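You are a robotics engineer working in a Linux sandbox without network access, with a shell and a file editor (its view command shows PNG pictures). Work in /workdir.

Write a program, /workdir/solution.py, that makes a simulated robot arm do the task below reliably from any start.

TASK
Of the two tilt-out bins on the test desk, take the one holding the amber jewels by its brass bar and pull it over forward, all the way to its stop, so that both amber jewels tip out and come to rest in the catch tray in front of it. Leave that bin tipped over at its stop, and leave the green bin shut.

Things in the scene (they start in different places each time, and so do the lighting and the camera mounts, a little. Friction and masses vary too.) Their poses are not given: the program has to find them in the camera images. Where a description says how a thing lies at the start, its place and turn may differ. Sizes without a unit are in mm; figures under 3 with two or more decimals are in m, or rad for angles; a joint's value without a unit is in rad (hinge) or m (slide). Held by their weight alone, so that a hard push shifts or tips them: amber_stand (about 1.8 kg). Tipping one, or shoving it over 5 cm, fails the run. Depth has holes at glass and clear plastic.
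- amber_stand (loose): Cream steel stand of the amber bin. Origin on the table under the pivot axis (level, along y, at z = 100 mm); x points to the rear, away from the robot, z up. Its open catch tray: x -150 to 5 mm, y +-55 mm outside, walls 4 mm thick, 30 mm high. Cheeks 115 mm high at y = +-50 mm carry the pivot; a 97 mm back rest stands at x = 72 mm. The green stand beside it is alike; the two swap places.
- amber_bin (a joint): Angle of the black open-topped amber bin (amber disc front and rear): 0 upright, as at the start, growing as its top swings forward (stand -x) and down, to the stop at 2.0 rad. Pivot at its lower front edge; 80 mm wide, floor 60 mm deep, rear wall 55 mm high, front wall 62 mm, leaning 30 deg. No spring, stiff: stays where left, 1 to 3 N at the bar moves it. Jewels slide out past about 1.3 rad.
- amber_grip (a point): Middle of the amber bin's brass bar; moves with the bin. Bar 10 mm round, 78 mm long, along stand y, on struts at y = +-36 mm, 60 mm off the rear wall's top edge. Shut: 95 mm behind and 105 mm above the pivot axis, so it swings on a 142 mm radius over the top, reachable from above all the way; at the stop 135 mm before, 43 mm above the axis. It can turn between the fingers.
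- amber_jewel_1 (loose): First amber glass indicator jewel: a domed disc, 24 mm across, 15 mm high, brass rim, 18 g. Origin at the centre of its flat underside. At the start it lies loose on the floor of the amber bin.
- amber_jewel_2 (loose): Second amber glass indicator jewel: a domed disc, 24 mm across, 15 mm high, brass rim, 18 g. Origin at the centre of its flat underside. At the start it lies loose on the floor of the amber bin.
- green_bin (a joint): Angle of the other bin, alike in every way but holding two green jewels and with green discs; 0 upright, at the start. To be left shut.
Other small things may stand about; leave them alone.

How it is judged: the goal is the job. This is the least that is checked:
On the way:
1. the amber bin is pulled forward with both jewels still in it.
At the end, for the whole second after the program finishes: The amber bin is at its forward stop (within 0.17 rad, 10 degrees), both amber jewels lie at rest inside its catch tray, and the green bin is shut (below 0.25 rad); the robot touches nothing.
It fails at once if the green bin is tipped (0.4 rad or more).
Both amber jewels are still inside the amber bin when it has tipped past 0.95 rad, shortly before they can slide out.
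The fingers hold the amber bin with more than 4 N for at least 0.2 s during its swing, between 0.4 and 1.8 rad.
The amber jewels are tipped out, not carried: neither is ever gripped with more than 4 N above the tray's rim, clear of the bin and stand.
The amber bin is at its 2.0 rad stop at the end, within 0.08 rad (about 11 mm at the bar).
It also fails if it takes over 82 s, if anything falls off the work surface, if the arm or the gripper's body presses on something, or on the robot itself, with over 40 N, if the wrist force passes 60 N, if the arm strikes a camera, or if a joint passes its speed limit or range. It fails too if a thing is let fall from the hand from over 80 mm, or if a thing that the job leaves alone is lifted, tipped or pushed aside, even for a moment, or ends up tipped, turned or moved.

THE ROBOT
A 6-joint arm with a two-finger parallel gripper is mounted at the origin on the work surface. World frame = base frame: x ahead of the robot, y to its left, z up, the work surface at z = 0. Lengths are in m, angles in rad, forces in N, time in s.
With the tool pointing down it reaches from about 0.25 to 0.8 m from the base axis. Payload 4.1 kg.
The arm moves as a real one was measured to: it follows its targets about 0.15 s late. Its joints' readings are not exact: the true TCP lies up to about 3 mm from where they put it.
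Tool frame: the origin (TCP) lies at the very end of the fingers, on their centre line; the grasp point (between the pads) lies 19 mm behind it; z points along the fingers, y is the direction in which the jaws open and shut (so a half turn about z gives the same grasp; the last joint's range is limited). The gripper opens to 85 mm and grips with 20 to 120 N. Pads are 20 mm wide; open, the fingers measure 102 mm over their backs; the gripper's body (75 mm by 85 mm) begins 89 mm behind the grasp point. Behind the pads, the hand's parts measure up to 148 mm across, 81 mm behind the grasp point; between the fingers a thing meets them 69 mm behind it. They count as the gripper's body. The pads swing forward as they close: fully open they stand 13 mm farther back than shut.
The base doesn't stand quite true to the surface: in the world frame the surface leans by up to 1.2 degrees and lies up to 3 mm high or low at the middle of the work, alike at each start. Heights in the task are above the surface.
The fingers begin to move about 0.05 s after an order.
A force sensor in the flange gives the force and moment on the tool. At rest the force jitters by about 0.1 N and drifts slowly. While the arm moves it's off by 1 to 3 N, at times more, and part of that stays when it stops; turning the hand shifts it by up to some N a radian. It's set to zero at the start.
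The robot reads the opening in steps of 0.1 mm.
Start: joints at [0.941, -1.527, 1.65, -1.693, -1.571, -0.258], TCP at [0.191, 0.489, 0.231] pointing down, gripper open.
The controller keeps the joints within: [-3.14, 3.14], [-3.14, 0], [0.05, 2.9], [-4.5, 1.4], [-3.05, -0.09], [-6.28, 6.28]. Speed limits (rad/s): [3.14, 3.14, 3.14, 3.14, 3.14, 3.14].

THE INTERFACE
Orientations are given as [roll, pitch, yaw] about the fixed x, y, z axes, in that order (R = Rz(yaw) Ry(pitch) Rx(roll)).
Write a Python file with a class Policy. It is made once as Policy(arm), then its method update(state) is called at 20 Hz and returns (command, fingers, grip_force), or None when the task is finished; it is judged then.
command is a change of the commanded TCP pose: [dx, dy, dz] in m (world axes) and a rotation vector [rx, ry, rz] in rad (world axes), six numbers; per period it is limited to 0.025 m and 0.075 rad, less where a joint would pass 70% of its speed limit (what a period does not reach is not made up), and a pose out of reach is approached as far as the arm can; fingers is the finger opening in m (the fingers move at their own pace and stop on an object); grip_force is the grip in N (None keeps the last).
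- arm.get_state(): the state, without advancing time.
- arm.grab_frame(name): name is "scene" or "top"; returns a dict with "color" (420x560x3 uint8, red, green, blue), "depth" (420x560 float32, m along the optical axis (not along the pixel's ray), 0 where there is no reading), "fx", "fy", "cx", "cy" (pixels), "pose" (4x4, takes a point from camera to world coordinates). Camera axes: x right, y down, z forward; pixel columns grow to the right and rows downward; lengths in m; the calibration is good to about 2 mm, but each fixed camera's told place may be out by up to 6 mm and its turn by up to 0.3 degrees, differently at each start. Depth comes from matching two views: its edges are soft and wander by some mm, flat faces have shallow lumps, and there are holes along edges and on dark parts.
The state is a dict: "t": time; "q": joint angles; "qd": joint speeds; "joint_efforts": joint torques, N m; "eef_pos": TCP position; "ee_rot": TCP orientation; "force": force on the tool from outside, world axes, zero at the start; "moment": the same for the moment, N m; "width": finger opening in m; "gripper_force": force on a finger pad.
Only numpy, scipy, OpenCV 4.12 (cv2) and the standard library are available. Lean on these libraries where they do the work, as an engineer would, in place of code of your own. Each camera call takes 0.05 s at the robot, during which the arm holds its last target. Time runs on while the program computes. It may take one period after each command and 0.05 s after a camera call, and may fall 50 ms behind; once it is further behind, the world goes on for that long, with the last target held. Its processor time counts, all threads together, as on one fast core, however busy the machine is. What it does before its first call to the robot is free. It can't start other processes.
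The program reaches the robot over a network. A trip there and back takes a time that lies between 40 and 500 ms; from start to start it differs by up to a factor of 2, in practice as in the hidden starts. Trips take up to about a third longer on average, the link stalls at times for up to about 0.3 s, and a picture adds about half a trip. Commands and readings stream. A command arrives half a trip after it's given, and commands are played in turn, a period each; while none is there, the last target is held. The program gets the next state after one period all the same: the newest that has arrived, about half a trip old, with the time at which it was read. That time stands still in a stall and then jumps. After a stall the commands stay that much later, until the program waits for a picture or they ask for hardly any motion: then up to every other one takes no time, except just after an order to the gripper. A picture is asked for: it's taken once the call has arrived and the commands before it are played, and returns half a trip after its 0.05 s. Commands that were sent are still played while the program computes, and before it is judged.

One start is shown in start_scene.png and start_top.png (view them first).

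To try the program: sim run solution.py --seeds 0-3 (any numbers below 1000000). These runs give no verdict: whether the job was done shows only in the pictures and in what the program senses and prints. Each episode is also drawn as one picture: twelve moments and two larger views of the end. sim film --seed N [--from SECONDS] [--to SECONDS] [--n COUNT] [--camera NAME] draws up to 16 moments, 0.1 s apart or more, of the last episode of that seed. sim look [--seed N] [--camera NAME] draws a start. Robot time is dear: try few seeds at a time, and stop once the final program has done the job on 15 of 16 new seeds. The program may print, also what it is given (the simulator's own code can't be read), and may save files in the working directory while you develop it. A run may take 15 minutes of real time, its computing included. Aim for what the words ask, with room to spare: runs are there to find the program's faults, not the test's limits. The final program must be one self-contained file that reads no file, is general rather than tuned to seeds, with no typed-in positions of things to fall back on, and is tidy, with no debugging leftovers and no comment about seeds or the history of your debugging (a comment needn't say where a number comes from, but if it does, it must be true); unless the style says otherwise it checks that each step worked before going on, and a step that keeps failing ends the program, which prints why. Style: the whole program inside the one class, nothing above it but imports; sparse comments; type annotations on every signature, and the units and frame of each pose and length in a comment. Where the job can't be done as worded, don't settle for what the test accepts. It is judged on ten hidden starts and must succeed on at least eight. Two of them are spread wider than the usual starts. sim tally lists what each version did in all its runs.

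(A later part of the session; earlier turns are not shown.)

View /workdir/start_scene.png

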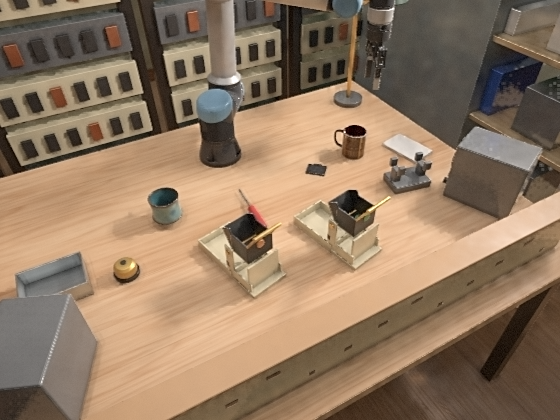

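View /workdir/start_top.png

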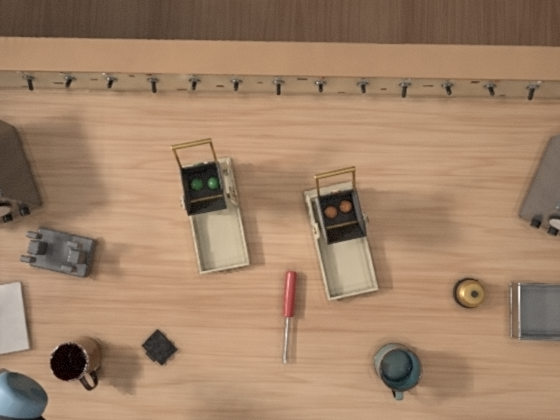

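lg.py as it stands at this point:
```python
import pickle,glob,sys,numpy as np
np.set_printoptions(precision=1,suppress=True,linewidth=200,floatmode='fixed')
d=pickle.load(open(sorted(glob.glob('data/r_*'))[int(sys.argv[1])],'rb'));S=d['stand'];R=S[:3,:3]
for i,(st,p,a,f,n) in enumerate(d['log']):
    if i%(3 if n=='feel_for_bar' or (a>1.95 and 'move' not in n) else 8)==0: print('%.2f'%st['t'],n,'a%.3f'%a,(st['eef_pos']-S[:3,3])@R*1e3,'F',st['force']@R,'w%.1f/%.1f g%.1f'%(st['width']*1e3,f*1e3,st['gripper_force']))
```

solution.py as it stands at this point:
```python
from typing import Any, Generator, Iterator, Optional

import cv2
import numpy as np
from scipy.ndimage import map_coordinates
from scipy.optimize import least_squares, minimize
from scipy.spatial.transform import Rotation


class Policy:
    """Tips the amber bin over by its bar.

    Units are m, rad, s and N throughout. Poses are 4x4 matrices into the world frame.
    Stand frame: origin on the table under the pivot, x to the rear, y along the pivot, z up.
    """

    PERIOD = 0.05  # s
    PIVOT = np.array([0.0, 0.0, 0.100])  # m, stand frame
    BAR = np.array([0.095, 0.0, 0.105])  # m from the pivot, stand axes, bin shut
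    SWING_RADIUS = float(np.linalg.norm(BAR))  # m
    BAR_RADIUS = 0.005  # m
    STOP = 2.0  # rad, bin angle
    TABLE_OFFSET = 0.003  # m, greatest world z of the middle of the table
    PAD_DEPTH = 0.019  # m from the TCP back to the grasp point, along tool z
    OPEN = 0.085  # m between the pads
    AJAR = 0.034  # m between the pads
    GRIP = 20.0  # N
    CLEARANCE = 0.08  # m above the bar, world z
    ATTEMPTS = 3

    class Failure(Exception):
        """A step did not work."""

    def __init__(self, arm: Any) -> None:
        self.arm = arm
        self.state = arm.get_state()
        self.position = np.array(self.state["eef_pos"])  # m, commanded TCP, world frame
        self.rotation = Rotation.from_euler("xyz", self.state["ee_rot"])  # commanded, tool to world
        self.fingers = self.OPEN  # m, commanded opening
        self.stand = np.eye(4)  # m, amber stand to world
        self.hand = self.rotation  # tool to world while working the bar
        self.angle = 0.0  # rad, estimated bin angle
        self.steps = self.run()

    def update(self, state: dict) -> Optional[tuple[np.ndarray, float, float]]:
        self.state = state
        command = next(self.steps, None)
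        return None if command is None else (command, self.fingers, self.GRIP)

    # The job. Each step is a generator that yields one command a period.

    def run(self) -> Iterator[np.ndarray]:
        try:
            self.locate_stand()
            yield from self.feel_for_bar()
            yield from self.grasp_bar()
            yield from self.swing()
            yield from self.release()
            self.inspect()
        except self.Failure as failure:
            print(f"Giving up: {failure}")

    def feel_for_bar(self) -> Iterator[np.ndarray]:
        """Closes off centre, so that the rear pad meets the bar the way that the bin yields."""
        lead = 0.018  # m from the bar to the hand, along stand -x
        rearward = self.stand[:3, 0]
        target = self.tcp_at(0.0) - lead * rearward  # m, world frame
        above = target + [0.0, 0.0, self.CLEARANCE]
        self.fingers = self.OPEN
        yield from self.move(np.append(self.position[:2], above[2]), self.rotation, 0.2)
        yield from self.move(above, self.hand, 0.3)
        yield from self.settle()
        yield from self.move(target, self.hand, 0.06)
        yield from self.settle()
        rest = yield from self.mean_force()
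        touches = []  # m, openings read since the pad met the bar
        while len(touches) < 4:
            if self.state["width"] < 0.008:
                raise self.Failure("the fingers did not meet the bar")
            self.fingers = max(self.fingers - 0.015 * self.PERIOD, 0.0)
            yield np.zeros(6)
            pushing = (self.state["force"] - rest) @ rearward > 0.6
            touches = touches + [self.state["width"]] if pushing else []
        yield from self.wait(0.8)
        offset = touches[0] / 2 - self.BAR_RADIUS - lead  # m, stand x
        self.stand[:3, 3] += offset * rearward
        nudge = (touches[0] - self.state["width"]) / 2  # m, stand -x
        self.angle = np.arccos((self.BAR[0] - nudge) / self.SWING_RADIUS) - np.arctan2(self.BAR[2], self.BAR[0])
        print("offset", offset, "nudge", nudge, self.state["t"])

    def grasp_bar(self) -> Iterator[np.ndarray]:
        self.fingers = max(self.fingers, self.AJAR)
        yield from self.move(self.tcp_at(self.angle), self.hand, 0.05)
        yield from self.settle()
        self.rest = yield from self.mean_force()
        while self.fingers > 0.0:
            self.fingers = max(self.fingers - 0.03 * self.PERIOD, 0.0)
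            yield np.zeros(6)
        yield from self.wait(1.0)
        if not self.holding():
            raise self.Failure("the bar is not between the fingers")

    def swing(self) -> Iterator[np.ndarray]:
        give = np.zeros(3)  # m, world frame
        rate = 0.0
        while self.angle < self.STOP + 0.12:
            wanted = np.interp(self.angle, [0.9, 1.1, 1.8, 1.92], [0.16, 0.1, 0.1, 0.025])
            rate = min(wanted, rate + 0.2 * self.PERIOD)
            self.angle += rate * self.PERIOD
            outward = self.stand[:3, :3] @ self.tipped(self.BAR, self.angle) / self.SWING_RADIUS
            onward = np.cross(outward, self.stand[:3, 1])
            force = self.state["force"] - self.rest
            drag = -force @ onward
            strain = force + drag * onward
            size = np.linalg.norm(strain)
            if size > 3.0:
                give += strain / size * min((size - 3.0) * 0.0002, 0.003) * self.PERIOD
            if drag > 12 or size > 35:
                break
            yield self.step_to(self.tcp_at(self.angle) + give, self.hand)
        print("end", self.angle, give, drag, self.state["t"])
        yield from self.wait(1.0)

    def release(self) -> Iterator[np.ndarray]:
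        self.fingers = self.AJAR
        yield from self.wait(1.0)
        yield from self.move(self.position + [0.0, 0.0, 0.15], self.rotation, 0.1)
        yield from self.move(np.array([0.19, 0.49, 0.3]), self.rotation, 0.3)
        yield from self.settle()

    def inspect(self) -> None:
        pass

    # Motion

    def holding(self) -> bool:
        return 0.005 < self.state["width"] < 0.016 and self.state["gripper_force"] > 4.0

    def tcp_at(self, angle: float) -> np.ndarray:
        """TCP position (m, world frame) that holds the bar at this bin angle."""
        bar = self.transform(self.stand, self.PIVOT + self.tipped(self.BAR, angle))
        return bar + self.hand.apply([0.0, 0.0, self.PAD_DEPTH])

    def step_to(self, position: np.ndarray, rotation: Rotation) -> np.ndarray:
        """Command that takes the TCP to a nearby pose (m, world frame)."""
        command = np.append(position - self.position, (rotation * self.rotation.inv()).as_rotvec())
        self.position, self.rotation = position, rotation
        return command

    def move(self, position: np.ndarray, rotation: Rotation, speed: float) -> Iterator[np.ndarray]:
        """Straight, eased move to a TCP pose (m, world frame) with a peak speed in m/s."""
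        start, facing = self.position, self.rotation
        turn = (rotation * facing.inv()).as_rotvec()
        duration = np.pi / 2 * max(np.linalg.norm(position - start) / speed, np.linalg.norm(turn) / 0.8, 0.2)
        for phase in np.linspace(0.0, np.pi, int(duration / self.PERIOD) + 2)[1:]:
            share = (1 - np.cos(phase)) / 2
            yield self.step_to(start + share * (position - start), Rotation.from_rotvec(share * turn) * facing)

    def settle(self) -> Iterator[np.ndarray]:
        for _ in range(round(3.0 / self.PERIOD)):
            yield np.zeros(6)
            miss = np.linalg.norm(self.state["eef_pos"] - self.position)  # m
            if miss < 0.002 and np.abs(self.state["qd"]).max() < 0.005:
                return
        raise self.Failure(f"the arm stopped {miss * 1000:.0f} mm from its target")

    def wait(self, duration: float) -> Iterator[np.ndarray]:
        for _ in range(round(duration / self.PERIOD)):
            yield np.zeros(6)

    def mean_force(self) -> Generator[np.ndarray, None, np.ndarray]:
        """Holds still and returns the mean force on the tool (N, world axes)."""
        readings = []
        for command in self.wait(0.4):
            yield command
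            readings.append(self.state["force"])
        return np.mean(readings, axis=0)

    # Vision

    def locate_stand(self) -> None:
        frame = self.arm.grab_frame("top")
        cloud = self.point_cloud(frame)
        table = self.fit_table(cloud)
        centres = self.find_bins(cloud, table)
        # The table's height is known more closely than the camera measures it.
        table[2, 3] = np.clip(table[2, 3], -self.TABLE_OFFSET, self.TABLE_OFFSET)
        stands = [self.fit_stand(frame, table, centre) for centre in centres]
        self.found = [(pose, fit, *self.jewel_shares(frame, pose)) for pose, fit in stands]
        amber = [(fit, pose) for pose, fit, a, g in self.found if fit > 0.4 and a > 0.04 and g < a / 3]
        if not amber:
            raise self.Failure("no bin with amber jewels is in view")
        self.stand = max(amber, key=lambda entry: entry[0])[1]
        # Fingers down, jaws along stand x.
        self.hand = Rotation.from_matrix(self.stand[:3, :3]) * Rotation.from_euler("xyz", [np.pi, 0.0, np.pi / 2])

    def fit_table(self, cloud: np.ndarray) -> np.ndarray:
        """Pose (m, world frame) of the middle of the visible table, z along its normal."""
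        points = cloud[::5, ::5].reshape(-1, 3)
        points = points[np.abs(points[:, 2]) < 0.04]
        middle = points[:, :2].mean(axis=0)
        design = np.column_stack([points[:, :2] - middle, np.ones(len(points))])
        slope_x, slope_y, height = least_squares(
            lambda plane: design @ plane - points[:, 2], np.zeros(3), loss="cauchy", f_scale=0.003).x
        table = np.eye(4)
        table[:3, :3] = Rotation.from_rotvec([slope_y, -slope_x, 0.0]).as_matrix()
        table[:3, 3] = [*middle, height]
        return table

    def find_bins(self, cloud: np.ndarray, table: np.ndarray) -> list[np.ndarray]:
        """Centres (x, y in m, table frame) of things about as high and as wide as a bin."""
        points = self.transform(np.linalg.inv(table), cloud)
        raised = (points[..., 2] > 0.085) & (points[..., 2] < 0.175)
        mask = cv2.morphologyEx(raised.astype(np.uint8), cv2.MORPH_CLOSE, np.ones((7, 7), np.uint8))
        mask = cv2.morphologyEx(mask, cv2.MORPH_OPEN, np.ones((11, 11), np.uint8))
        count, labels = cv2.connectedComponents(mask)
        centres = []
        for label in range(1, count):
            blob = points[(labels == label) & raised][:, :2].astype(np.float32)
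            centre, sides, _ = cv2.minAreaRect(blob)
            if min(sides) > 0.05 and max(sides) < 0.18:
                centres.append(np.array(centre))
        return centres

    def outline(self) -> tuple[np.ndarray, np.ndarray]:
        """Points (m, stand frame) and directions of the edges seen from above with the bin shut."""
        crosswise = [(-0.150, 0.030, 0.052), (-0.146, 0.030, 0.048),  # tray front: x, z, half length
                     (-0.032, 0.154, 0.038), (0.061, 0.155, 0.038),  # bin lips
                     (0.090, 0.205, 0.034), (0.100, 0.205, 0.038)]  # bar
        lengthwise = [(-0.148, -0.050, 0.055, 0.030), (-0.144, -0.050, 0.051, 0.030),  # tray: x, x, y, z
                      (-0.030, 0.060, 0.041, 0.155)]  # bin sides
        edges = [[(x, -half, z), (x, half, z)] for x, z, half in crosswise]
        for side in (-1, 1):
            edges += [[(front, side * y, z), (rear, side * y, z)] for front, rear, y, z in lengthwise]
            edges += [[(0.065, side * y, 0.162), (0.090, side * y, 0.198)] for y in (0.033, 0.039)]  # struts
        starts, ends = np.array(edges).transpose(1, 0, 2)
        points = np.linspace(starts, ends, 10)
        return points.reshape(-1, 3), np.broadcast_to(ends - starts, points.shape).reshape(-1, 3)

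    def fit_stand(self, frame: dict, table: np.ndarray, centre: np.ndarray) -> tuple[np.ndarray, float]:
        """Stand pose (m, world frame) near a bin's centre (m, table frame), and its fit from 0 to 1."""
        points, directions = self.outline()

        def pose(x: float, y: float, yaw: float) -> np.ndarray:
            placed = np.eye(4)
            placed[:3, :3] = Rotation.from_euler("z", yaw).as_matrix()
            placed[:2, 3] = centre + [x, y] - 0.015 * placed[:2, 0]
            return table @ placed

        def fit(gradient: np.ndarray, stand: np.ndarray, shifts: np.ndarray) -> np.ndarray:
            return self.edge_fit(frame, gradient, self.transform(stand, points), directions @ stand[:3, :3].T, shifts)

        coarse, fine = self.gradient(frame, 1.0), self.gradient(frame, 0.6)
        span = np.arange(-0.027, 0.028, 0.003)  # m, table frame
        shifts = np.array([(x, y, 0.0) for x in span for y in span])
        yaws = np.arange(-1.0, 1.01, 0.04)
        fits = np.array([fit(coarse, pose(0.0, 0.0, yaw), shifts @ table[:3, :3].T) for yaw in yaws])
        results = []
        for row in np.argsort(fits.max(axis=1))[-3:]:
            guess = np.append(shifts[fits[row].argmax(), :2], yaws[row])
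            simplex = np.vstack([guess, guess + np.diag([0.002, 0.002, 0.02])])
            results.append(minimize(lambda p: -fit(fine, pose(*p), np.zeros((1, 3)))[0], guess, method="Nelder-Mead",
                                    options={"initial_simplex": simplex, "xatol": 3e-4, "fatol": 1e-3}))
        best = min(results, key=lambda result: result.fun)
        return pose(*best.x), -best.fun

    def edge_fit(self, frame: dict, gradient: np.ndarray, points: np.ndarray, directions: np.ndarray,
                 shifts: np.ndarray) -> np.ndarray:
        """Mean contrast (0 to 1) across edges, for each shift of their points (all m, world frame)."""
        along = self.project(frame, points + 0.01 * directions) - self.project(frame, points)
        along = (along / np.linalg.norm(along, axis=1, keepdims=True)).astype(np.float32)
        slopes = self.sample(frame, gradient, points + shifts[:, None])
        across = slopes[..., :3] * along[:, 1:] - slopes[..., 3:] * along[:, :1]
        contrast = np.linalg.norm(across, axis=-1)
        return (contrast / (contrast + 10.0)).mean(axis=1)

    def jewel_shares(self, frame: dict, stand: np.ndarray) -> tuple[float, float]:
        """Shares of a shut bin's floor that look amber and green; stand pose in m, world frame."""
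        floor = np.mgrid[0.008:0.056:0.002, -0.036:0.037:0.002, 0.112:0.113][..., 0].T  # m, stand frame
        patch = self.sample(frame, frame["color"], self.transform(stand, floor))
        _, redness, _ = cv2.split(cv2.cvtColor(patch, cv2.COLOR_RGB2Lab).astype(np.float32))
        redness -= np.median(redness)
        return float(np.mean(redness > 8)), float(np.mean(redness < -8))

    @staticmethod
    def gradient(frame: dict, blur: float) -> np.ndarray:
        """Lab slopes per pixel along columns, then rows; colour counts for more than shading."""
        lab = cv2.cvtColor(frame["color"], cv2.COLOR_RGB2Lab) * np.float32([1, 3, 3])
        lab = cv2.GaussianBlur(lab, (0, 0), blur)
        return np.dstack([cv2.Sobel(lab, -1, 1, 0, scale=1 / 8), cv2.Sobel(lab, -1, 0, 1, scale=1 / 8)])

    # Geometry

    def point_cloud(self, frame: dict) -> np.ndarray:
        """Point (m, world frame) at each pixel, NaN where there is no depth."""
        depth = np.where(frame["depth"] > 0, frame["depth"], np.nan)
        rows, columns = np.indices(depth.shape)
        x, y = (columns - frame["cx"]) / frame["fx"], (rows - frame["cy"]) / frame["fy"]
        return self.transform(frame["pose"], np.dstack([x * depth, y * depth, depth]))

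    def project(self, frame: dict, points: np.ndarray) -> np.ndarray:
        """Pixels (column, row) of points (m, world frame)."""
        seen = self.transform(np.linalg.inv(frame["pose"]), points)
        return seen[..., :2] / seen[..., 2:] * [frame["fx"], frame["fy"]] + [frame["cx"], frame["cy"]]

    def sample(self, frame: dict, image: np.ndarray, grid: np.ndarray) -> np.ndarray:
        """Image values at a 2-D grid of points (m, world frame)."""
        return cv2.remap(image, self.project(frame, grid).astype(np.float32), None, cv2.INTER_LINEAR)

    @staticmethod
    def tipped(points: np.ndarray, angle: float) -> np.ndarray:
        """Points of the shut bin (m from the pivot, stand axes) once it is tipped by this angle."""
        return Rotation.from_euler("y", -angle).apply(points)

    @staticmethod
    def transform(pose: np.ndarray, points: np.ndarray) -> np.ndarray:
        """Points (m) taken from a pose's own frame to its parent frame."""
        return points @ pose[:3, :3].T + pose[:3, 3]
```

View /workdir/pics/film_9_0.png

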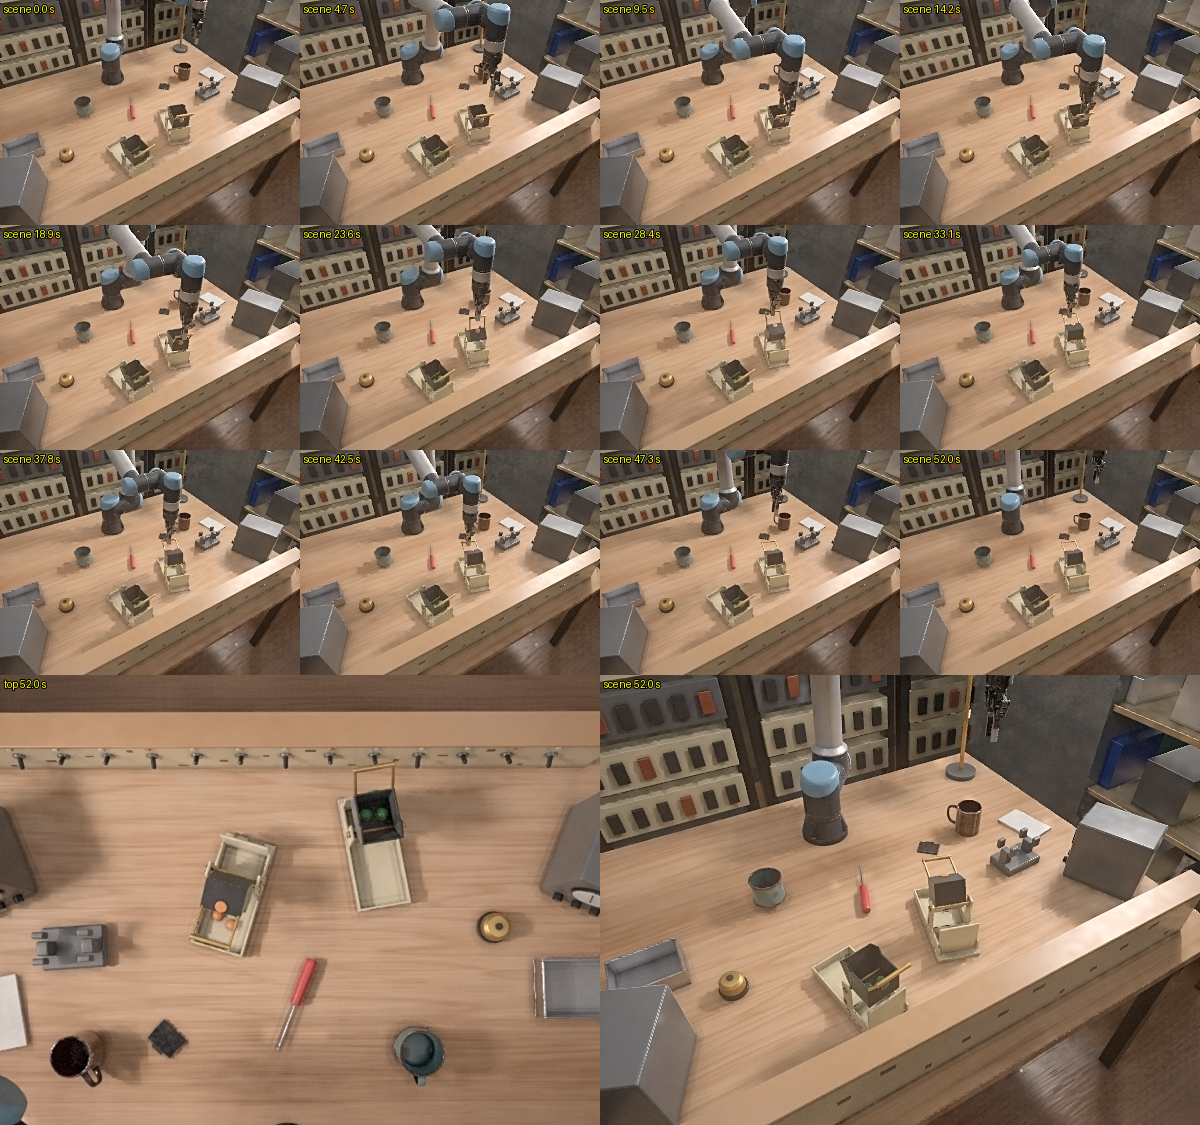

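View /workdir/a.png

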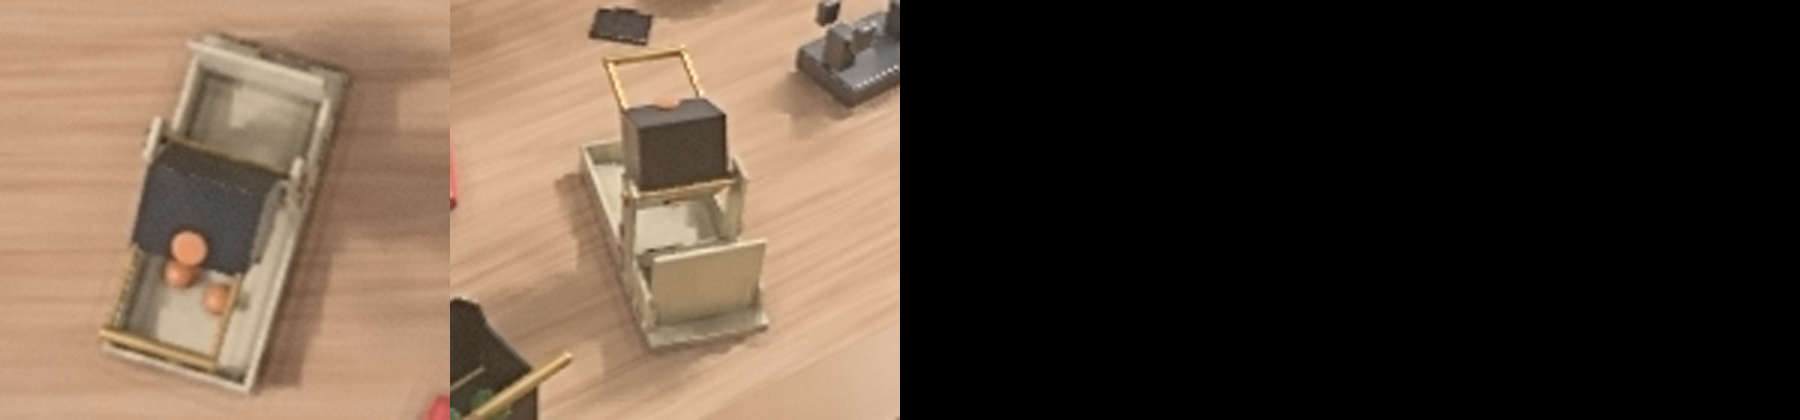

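```bash
cd /workdir; cat > ov.py <<'E'
import pickle,glob,sys,numpy as np,cv2
from solution import Policy
p=Policy.__new__(Policy);T=[]
d=pickle.load(open(sorted(glob.glob('data/r_*'))[int(sys.argv[1])],'rb'))
class A:
    def grab_frame(s,n): return d['frames'][0][1]
p.arm=A();p.locate_stand();S=p.stand
for k,(n,f) in enumerate(d['frames']):
    o=np.round(p.project(f,p.transform(S,np.array([-.03,0,.08])))-[60,80]).astype(int)
    im=cv2.resize(f['color'][o[1]:o[1]+160,o[0]:o[0]+120,::-1],None,fx=5,fy=5,interpolation=cv2.INTER_CUBIC)
    P=p.outline()[0];b=P[:,2]>.1
    if k: P[b]=p.PIVOT+p.tipped(P[b]-p.PIVOT,2.0)
    for q in (p.project(f,p.transform(S,P))-o)*5+2: cv2.circle(im,tuple(int(round(x)) for x in q),1,(255,0,0),-1)
    T.append(im)
cv2.imwrite('a.png',np.hstack(T))
np.set_printoptions(precision=3,suppress=True)
for st,pp,a,f,n in d['log'][280:900:25]: print(n,round(a,2),st['moment']@S[:3,:3],st['force']@S[:3,:3],st['ee_rot'])
E
python3 ov.py -1
```

View /workdir/a.png

```text
grasp_bar 0.05 [-0.034  0.023  0.005] [-0.962 -0.043 -0.119] [-3.133 -0.014  1.288]
grasp_bar/wait 0.05 [ 0.04  -1.204  0.   ] [2.911 0.051 1.64 ] [-3.134 -0.014  1.288]
swing 0.07 [ 0.056 -0.931  0.007] [1.981 0.077 1.405] [-3.135 -0.014  1.288]
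swing 0.26 [-0.022 -1.251 -0.005] [ 3.33   0.11  -0.441] [-3.135 -0.014  1.288]
swing 0.46 [ 0.005 -1.422 -0.012] [ 3.934 -0.024  1.606] [-3.135 -0.014  1.288]
swing 0.66 [-0.002 -1.675 -0.016] [4.759 0.126 5.824] [-3.137 -0.014  1.288]
swing 0.86 [-0.078 -1.51  -0.008] [ 4.389 -0.497 16.073] [-3.139 -0.015  1.288]
swing 1.04 [ 0.05  -0.507 -0.011] [ 1.095  0.434 15.024] [-3.138 -0.015  1.288]
swing 1.17 [ 0.242 -0.354 -0.007] [0.367 1.028 7.811] [-3.136 -0.014  1.288]
swing 1.29 [-0.044  0.456 -0.006] [-2.33  -0.612 12.125] [-3.136 -0.014  1.288]
swing 1.42 [0.184 0.408 0.001] [-2.367  0.842  8.588] [-3.135 -0.014  1.288]
swing 1.54 [ 0.077  1.032 -0.001] [-4.871  0.199  9.323] [-3.135 -0.014  1.288]
swing 1.67 [0.097 1.173 0.002] [-4.846  0.351  8.72 ] [-3.134 -0.014  1.288]
swing 1.79 [ 0.046  1.379 -0.011] [-5.613  0.386  8.004] [-3.134 -0.014  1.288]
swing 1.88 [ 0.005  1.262 -0.002] [-5.219  0.022  6.251] [-3.134 -0.014  1.288]
swing 1.93 [ 0.049  0.973 -0.006] [-4.313  0.165  5.127] [-3.134 -0.014  1.288]
swing 1.96 [ 0.035  0.598 -0.003] [-2.753  0.492  4.112] [-3.134 -0.014  1.288]
swing 1.99 [-0.062  1.316 -0.003] [-5.638 -0.177  5.728] [-3.133 -0.014  1.288]
swing 2.02 [0.016 0.648 0.001] [-3.391 -0.409  4.286] [-3.134 -0.014  1.288]
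swing 2.05 [-0.031  1.26  -0.002] [-5.255 -0.057  4.431] [-3.133 -0.014  1.288]
swing 2.08 [-0.009  0.946  0.001] [-4.635  0.102  4.119] [-3.133 -0.014  1.288]
swing 2.11 [-0.089  1.147  0.001] [-5.033 -0.115  4.241] [-3.133 -0.014  1.288]
swing/wait 2.12 [-0.106  1.154 -0.004] [-5.082 -0.121  4.276] [-3.133 -0.014  1.288]
release/move 2.12 [-0.012  0.018  0.005] [-0.471  0.053  0.503] [-3.133 -0.014  1.288]
release/move 2.12 [-0.037 -0.002 -0.   ] [-0.707 -0.422 -0.265] [-3.133 -0.014  1.288]
```

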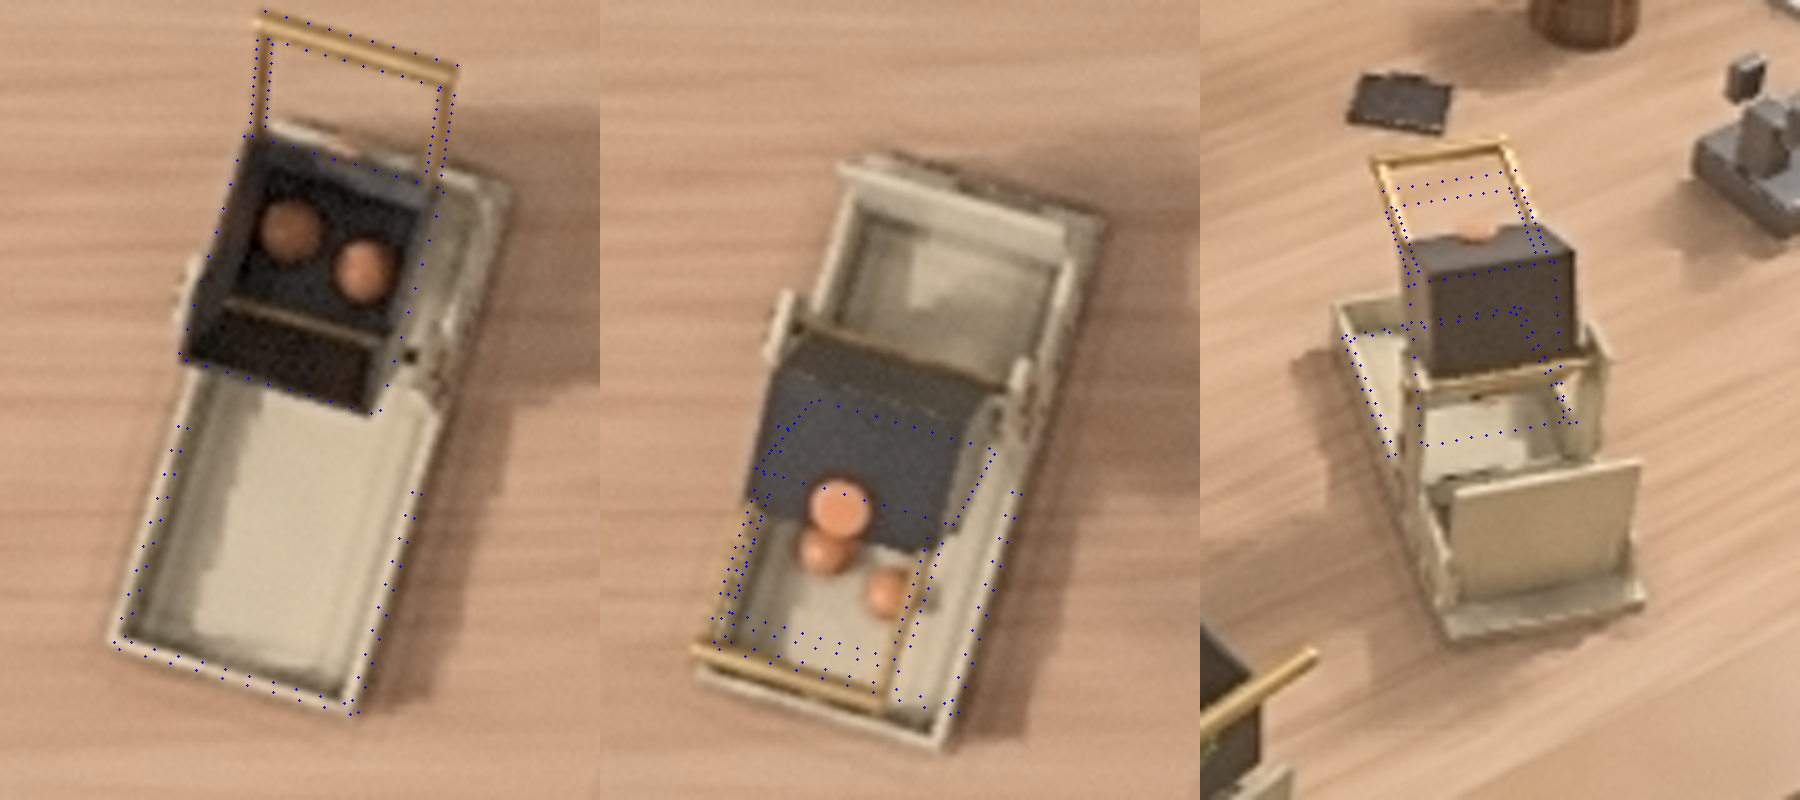

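```bash
cd /workdir; cat > ed.py <<'E'
s=open('solution.py').read()
a=s.index('    def feel_for_bar');b=s.index('    def release')
s=s[:a]+'''    def approach(self) -> Iterator[np.ndarray]:
        target = self.tcp_at(0.0)  # m, world frame
        above = target + self.CLEARANCE * self.stand[:3, 2]
        self.fingers = self.OPEN
        yield from self.move(np.append(self.position[:2], above[2]), self.rotation, 0.2)
        yield from self.move(above, self.hand, 0.3)
        yield from self.settle()
        yield from self.move(target, self.hand, 0.06)
        yield from self.settle()

    def feel_for_bar(self) -> Iterator[np.ndarray]:
        """Closes slowly until a pad meets the bar, and corrects the stand's place along its x."""
        self.fingers = 0.05
        yield from self.tare()
        while self.state["gripper_force"] < 0.6 or self.state["width"] > 0.055:
            if self.fingers < -0.01:
                raise self.Failure("the fingers did not meet the bar")
            self.fingers -= 0.008 * self.PERIOD
            yield np.zeros(6)
        gap = max(self.state["width"] / 2 - self.BAR_RADIUS, 0.0)  # m from the hand's centre to the bar's
        self.fingers = max(self.state["width"] + 0.006, 0.02)
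        pushes = []
        for command in self.wait(0.2):
            pushes.append(self.load() @ self.stand[:3, 0])
            yield command
        self.stand[:3, 3] += np.sign(np.mean(pushes)) * gap * self.stand[:3, 0]
        print("gap", gap, pushes, self.state["t"])

    def grasp_bar(self) -> Iterator[np.ndarray]:
        """Pinches lightly: a hard grip brakes the turning bar enough to drag the stand along."""
        yield from self.move(self.tcp_at(0.0), self.hand, 0.03)
        self.fingers = 0.016
        yield from self.settle()
        yield from self.tare()
        for self.fingers in np.linspace(self.fingers, 2 * self.BAR_RADIUS, 10):
            yield np.zeros(6)
        for _ in range(6):
            yield from self.wait(1.0)
            print("pinch", self.fingers, self.state["width"], self.state["gripper_force"])
            shortfall = self.PINCH - self.state["gripper_force"]
            if abs(shortfall) < 1.5:
                break
            self.fingers -= shortfall * 0.00015
        if not self.holding():
            raise self.Failure("the bar is not between the fingers")

    def swing(self) -> Iterator[np.ndarray]:
        give = np.zeros(3)  # m, world frame
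        rate = 0.0
        while self.angle < self.STOP + 0.25:
            wanted = np.interp(self.angle, [1.8, 1.95], [0.1, 0.025])
            rate = min(wanted, rate + 0.1 * self.PERIOD)
            self.angle += rate * self.PERIOD
            outward = self.stand[:3, :3] @ self.tipped(self.BAR, self.angle) / self.SWING_RADIUS
            onward = np.cross(outward, self.stand[:3, 1])
            force = self.load()
            drag = -force @ onward
            strain = force + drag * onward
            give += np.clip(strain * 0.00012, -0.003, 0.003) * self.PERIOD
            if drag > 9 or np.linalg.norm(strain) > 35:
                break
            yield self.step_to(self.tcp_at(self.angle) + give, self.hand)
        print("end", self.angle, give @ self.stand[:3, :3], drag, self.state["t"])
        yield from self.wait(1.0)

'''+s[b:]
a=s.index('    def mean_force');b=s.index('    # Vision')
s=s[:a]+'''    def tare(self) -> Iterator[np.ndarray]:
        readings = []
        for command in self.wait(0.4):
            yield command
            readings.append(self.state["force"])
        self.bias = np.mean(readings, axis=0)

    def load(self) -> np.ndarray:
        """Force on the tool (N, world axes) since the last tare."""
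        return self.state["force"] - self.bias

'''+s[b:]
s=s.replace("            yield from self.feel_for_bar()","            yield from self.approach()\n            yield from self.feel_for_bar()")
s=s.replace("    GRIP = 20.0  # N\n","    GRIP = 20.0  # N, the gripper's lowest force limit\n    PINCH = 9.0  # N on each pad\n")
s=s.replace("(command, self.fingers, self.GRIP)","(command, max(self.fingers, 0.0), self.GRIP)")
open('solution.py','w').write(s)
E
python3 ed.py; sed -i "s/3 if n=='feel_for_bar' or (a>1.95 and 'move' not in n) else 8/4 if (a>1.95 and 'swing' in n) else 12/" lg.py; cat solution.py wrap.txt > dev.py; sim run dev.py --seeds 0; python3 lg.py -1 | grep -v 'approach/move\|release/move'
```

```text
seed 0: ran (51.33 s, 0.71 s of it while the program computed)
  peaks (forces smoothed over 0.04 s; joint_speed as a share of its limit): {'wrist_N': 21.46, 'joint_speed': 0.21}
  printed:
    gap 0.005021500000000001 [np.float64(-2.5174975830099866), np.float64(-3.883542777057205), np.float64(-3.5780409147043724), np.float64(-3.908707713311077)] 13.425
    pinch 0.01 0.010087 1.9848641753196716
    pinch 0.00894772962629795 0.009170000000000001 9.416962042450905
    end 2.0109294457461417 [0.0005126  0.00066768 0.00352636] 10.64416794766667 40.9583
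    /workdir/data/r_1799214902690880902.pkl
seed 0 drawn, picture: /workdir/pics/film_10_0.png
1 run
5.28 approach/settle a0.000 [ 89.2   4.9 265.8] F [-0.3 -0.1 -0.3] w85.0/85.0 g0.0
8.37 approach/settle a0.000 [100.0  -0.0 186.8] F [-0.7 -0.5  0.4] w85.0/85.0 g0.0
8.96 feel_for_bar a0.000 [100.0   0.0 186.0] F [-0.5  0.0  0.7] w85.0/49.6 g0.0
9.56 feel_for_bar a0.000 [100.0   0.0 186.0] F [-0.7  0.2  0.7] w48.9/44.8 g0.0
10.18 feel_for_bar a0.000 [100.0  -0.0 186.0] F [-0.6 -0.2  0.7] w44.0/40.0 g0.0
10.77 feel_for_bar a0.000 [100.0   0.0 186.0] F [-0.8  0.0  0.8] w39.3/35.2 g0.0
11.34 feel_for_bar a0.000 [100.0  -0.0 186.0] F [-0.7  0.1  0.4] w34.8/30.4 g0.0
11.97 feel_for_bar a0.000 [100.0   0.0 186.0] F [-0.9  0.1  0.6] w30.0/25.6 g0.0
12.57 feel_for_bar a0.000 [100.0   0.0 186.0] F [-0.7 -0.1  0.8] w25.3/20.8 g0.0
13.17 feel_for_bar a0.000 [100.0   0.0 186.0] F [-1.9  0.1  1.3] w20.4/16.0 g0.5
13.75 grasp_bar/settle a0.000 [ 99.8   0.1 186.1] F [-0.6  0.2  0.8] w17.4/16.0 g0.0
14.29 grasp_bar/settle a0.000 [ 96.0   0.0 186.0] F [-0.6  0.3  0.1] w25.5/16.0 g0.0
14.95 grasp_bar a0.000 [ 95.0  -0.0 186.0] F [-0.5 -0.2 -0.1] w16.0/15.3 g0.0
15.57 grasp_bar/wait a0.000 [ 95.0   0.0 186.0] F [-0.4 -0.3  0.5] w13.5/10.0 g0.0
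16.18 grasp_bar/wait a0.000 [ 95.5  -0.0 186.4] F [3.2 0.2 1.8] w10.1/10.0 g2.0
16.72 grasp_bar/wait a0.000 [ 95.5  -0.0 186.4] F [3.2 0.5 1.9] w10.1/8.9 g2.0
17.32 grasp_bar/wait a0.000 [ 95.5  -0.0 186.4] F [3.6 0.1 2.0] w9.2/8.9 g9.4
17.92 swing a0.020 [ 95.5  -0.0 186.5] F [3.4 0.2 2.0] w9.2/8.9 g9.4
18.56 swing a0.073 [ 93.7  -0.0 188.2] F [ 2.7 -0.1  0.9] w9.2/8.9 g9.3
19.12 swing a0.133 [ 88.8   0.0 192.3] F [2.6 0.2 0.1] w9.2/8.9 g9.2
19.77 swing a0.193 [ 81.5   0.0 198.0] F [2.5 0.1 0.4] w9.2/8.9 g9.3
20.37 swing a0.253 [ 74.6   0.0 202.7] F [ 2.8 -0.6  0.9] w9.2/8.9 g9.2
20.89 swing a0.313 [ 68.2   0.1 206.6] F [ 3.1 -0.4  1.4] w9.2/8.9 g9.3
21.54 swing a0.373 [ 60.1   0.1 210.8] F [2.7 0.1 1.6] w9.2/8.9 g9.2
22.15 swing a0.433 [ 52.3   0.1 214.4] F [2.6 0.0 1.8] w9.2/8.9 g9.2
22.73 swing a0.493 [ 45.3   0.1 217.2] F [2.8 0.1 2.7] w9.2/8.9 g9.2
23.36 swing a0.553 [ 37.0   0.2 219.9] F [2.9 0.0 3.2] w9.2/8.9 g9.2
23.98 swing a0.613 [ 28.5   0.2 222.1] F [ 2.6 -0.4  3.2] w9.2/8.9 g9.2
24.50 swing a0.673 [ 21.2   0.2 223.5] F [ 1.8 -0.5  2.7] w9.2/8.9 g9.1
25.18 swing a0.733 [ 12.4   0.2 224.6] F [ 1.9 -0.2  2.9] w9.2/8.9 g9.1
25.75 swing a0.793 [  4.2   0.2 225.2] F [ 1.5 -0.1  3.7] w9.2/8.9 g9.1
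26.36 swing a0.853 [ -4.4   0.3 225.3] F [ 1.5 -0.4  2.9] w9.2/8.9 g9.1
26.92 swing a0.913 [-12.4   0.3 224.9] F [ 1.4 -0.0  2.0] w9.2/8.9 g9.0
27.55 swing a0.973 [-21.3   0.3 223.9] F [1.2 0.3 1.9] w9.2/8.9 g8.9
28.15 swing a1.033 [-29.7   0.3 222.4] F [1.2 0.2 2.1] w9.2/8.9 g9.0
28.72 swing a1.092 [-37.5   0.4 220.5] F [1.3 0.5 2.1] w9.2/8.9 g8.9
29.33 swing a1.152 [-45.5   0.4 218.0] F [ 1.2 -0.0  1.7] w9.2/8.9 g8.8
29.95 swing a1.212 [-53.7   0.4 215.0] F [0.7 0.1 1.4] w9.2/8.9 g8.8
30.55 swing a1.272 [-61.5   0.4 211.5] F [ 1.1 -0.6  1.6] w9.2/8.9 g8.8
31.09 swing a1.332 [-68.3   0.5 208.0] F [ 1.3 -0.2  0.9] w9.2/8.9 g8.8
31.75 swing a1.392 [-76.3   0.5 203.3] F [0.7 0.4 1.4] w9.2/8.9 g8.8
32.33 swing a1.452 [-83.2   0.5 198.6] F [ 0.4 -0.0  1.7] w9.2/8.9 g8.8
32.97 swing a1.512 [-90.3   0.5 193.1] F [ 0.4 -0.3  1.7] w9.2/8.9 g8.7
33.52 swing a1.572 [-96.1   0.5 187.9] F [0.5 0.0 1.3] w9.2/8.9 g8.7
34.17 swing a1.632 [-102.7    0.6  181.3] F [ 0.5 -0.2  2.0] w9.2/8.9 g8.7
34.73 swing a1.692 [-108.0    0.6  175.4] F [ 0.5 -0.2  2.0] w9.2/8.9 g8.7
35.38 swing a1.752 [-113.6    0.6  168.3] F [1.0 0.0 1.2] w9.2/8.9 g8.6
35.96 swing a1.812 [-118.3    0.6  161.5] F [ 0.1 -0.0  1.9] w9.2/8.9 g8.6
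36.58 swing a1.861 [-122.8    0.6  154.0] F [0.5 0.2 1.5] w9.2/8.9 g8.6
37.17 swing a1.898 [-126.3    0.6  147.3] F [ 0.7 -0.3  1.7] w9.2/8.9 g8.6
37.77 swing a1.925 [-128.6    0.6  142.3] F [ 0.1 -0.8  1.6] w9.2/8.9 g8.5
38.36 swing a1.944 [-130.2    0.6  138.5] F [ 0.7 -0.3  1.8] w9.2/8.9 g8.5
38.76 swing a1.955 [-131.0    0.6  136.5] F [ 0.9 -0.1  1.7] w9.2/8.9 g8.5
38.97 swing a1.960 [-131.4    0.6  135.5] F [0.6 0.4 1.4] w9.2/8.9 g8.5
39.17 swing a1.965 [-131.7    0.6  134.8] F [0.0 0.5 1.5] w9.2/8.9 g8.5
39.33 swing a1.970 [-131.9    0.6  134.2] F [0.1 0.2 1.4] w9.2/8.9 g8.5
39.52 swing a1.975 [-132.1    0.6  133.5] F [-0.0  0.2  1.6] w9.2/8.9 g8.5
39.76 swing a1.980 [-132.4    0.6  132.7] F [ 0.2 -0.2  2.0] w9.2/8.9 g8.5
39.93 swing a1.985 [-132.6    0.6  132.2] F [0.5 0.1 2.1] w9.2/8.9 g8.5
40.15 swing a1.990 [-132.8    0.6  131.4] F [ 0.2 -0.1  1.3] w9.2/8.9 g8.5
40.27 swing a1.995 [-133.0    0.6  131.0] F [ 0.6 -0.3  1.7] w9.2/8.9 g8.5
40.56 swing a2.000 [-133.3    0.6  130.1] F [ 0.7 -0.2  1.7] w9.2/8.9 g8.5
40.76 swing a2.005 [-133.5    0.7  129.5] F [-0.3 -0.6  5.1] w9.2/8.9 g8.7
40.91 swing a2.010 [-133.5    0.7  129.3] F [-1.6 -1.3  9.2] w9.2/8.9 g9.1
41.13 swing/wait a2.011 [-133.5    0.7  129.0] F [-3.5 -2.2 17.1] w9.2/8.9 g9.6
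41.38 swing/wait a2.011 [-133.5    0.8  128.5] F [-3.9 -2.5 20.6] w9.2/8.9 g10.0
41.55 swing/wait a2.011 [-133.6    0.9  128.0] F [-2.7 -1.7 21.4] w9.2/8.9 g10.1
41.77 swing/wait a2.011 [-133.6    0.9  127.6] F [-1.5 -1.0 20.4] w9.2/8.9 g10.1
41.98 swing/wait a2.011 [-133.6    0.9  127.5] F [-1.2 -1.3 21.7] w9.2/8.9 g10.2
42.55 release/wait a2.011 [-134.7    0.7  126.3] F [-1.0  0.0  0.4] w18.7/34.0 g0.0
47.88 release/settle a2.011 [-454.9  238.3  286.5] F [-0.1  1.6 -0.4] w34.1/34.0 g0.0
48.53  a2.011 [-495.0  267.4  287.8] F [-0.5 -0.2  0.2] w34.1/34.0 g0.0
```

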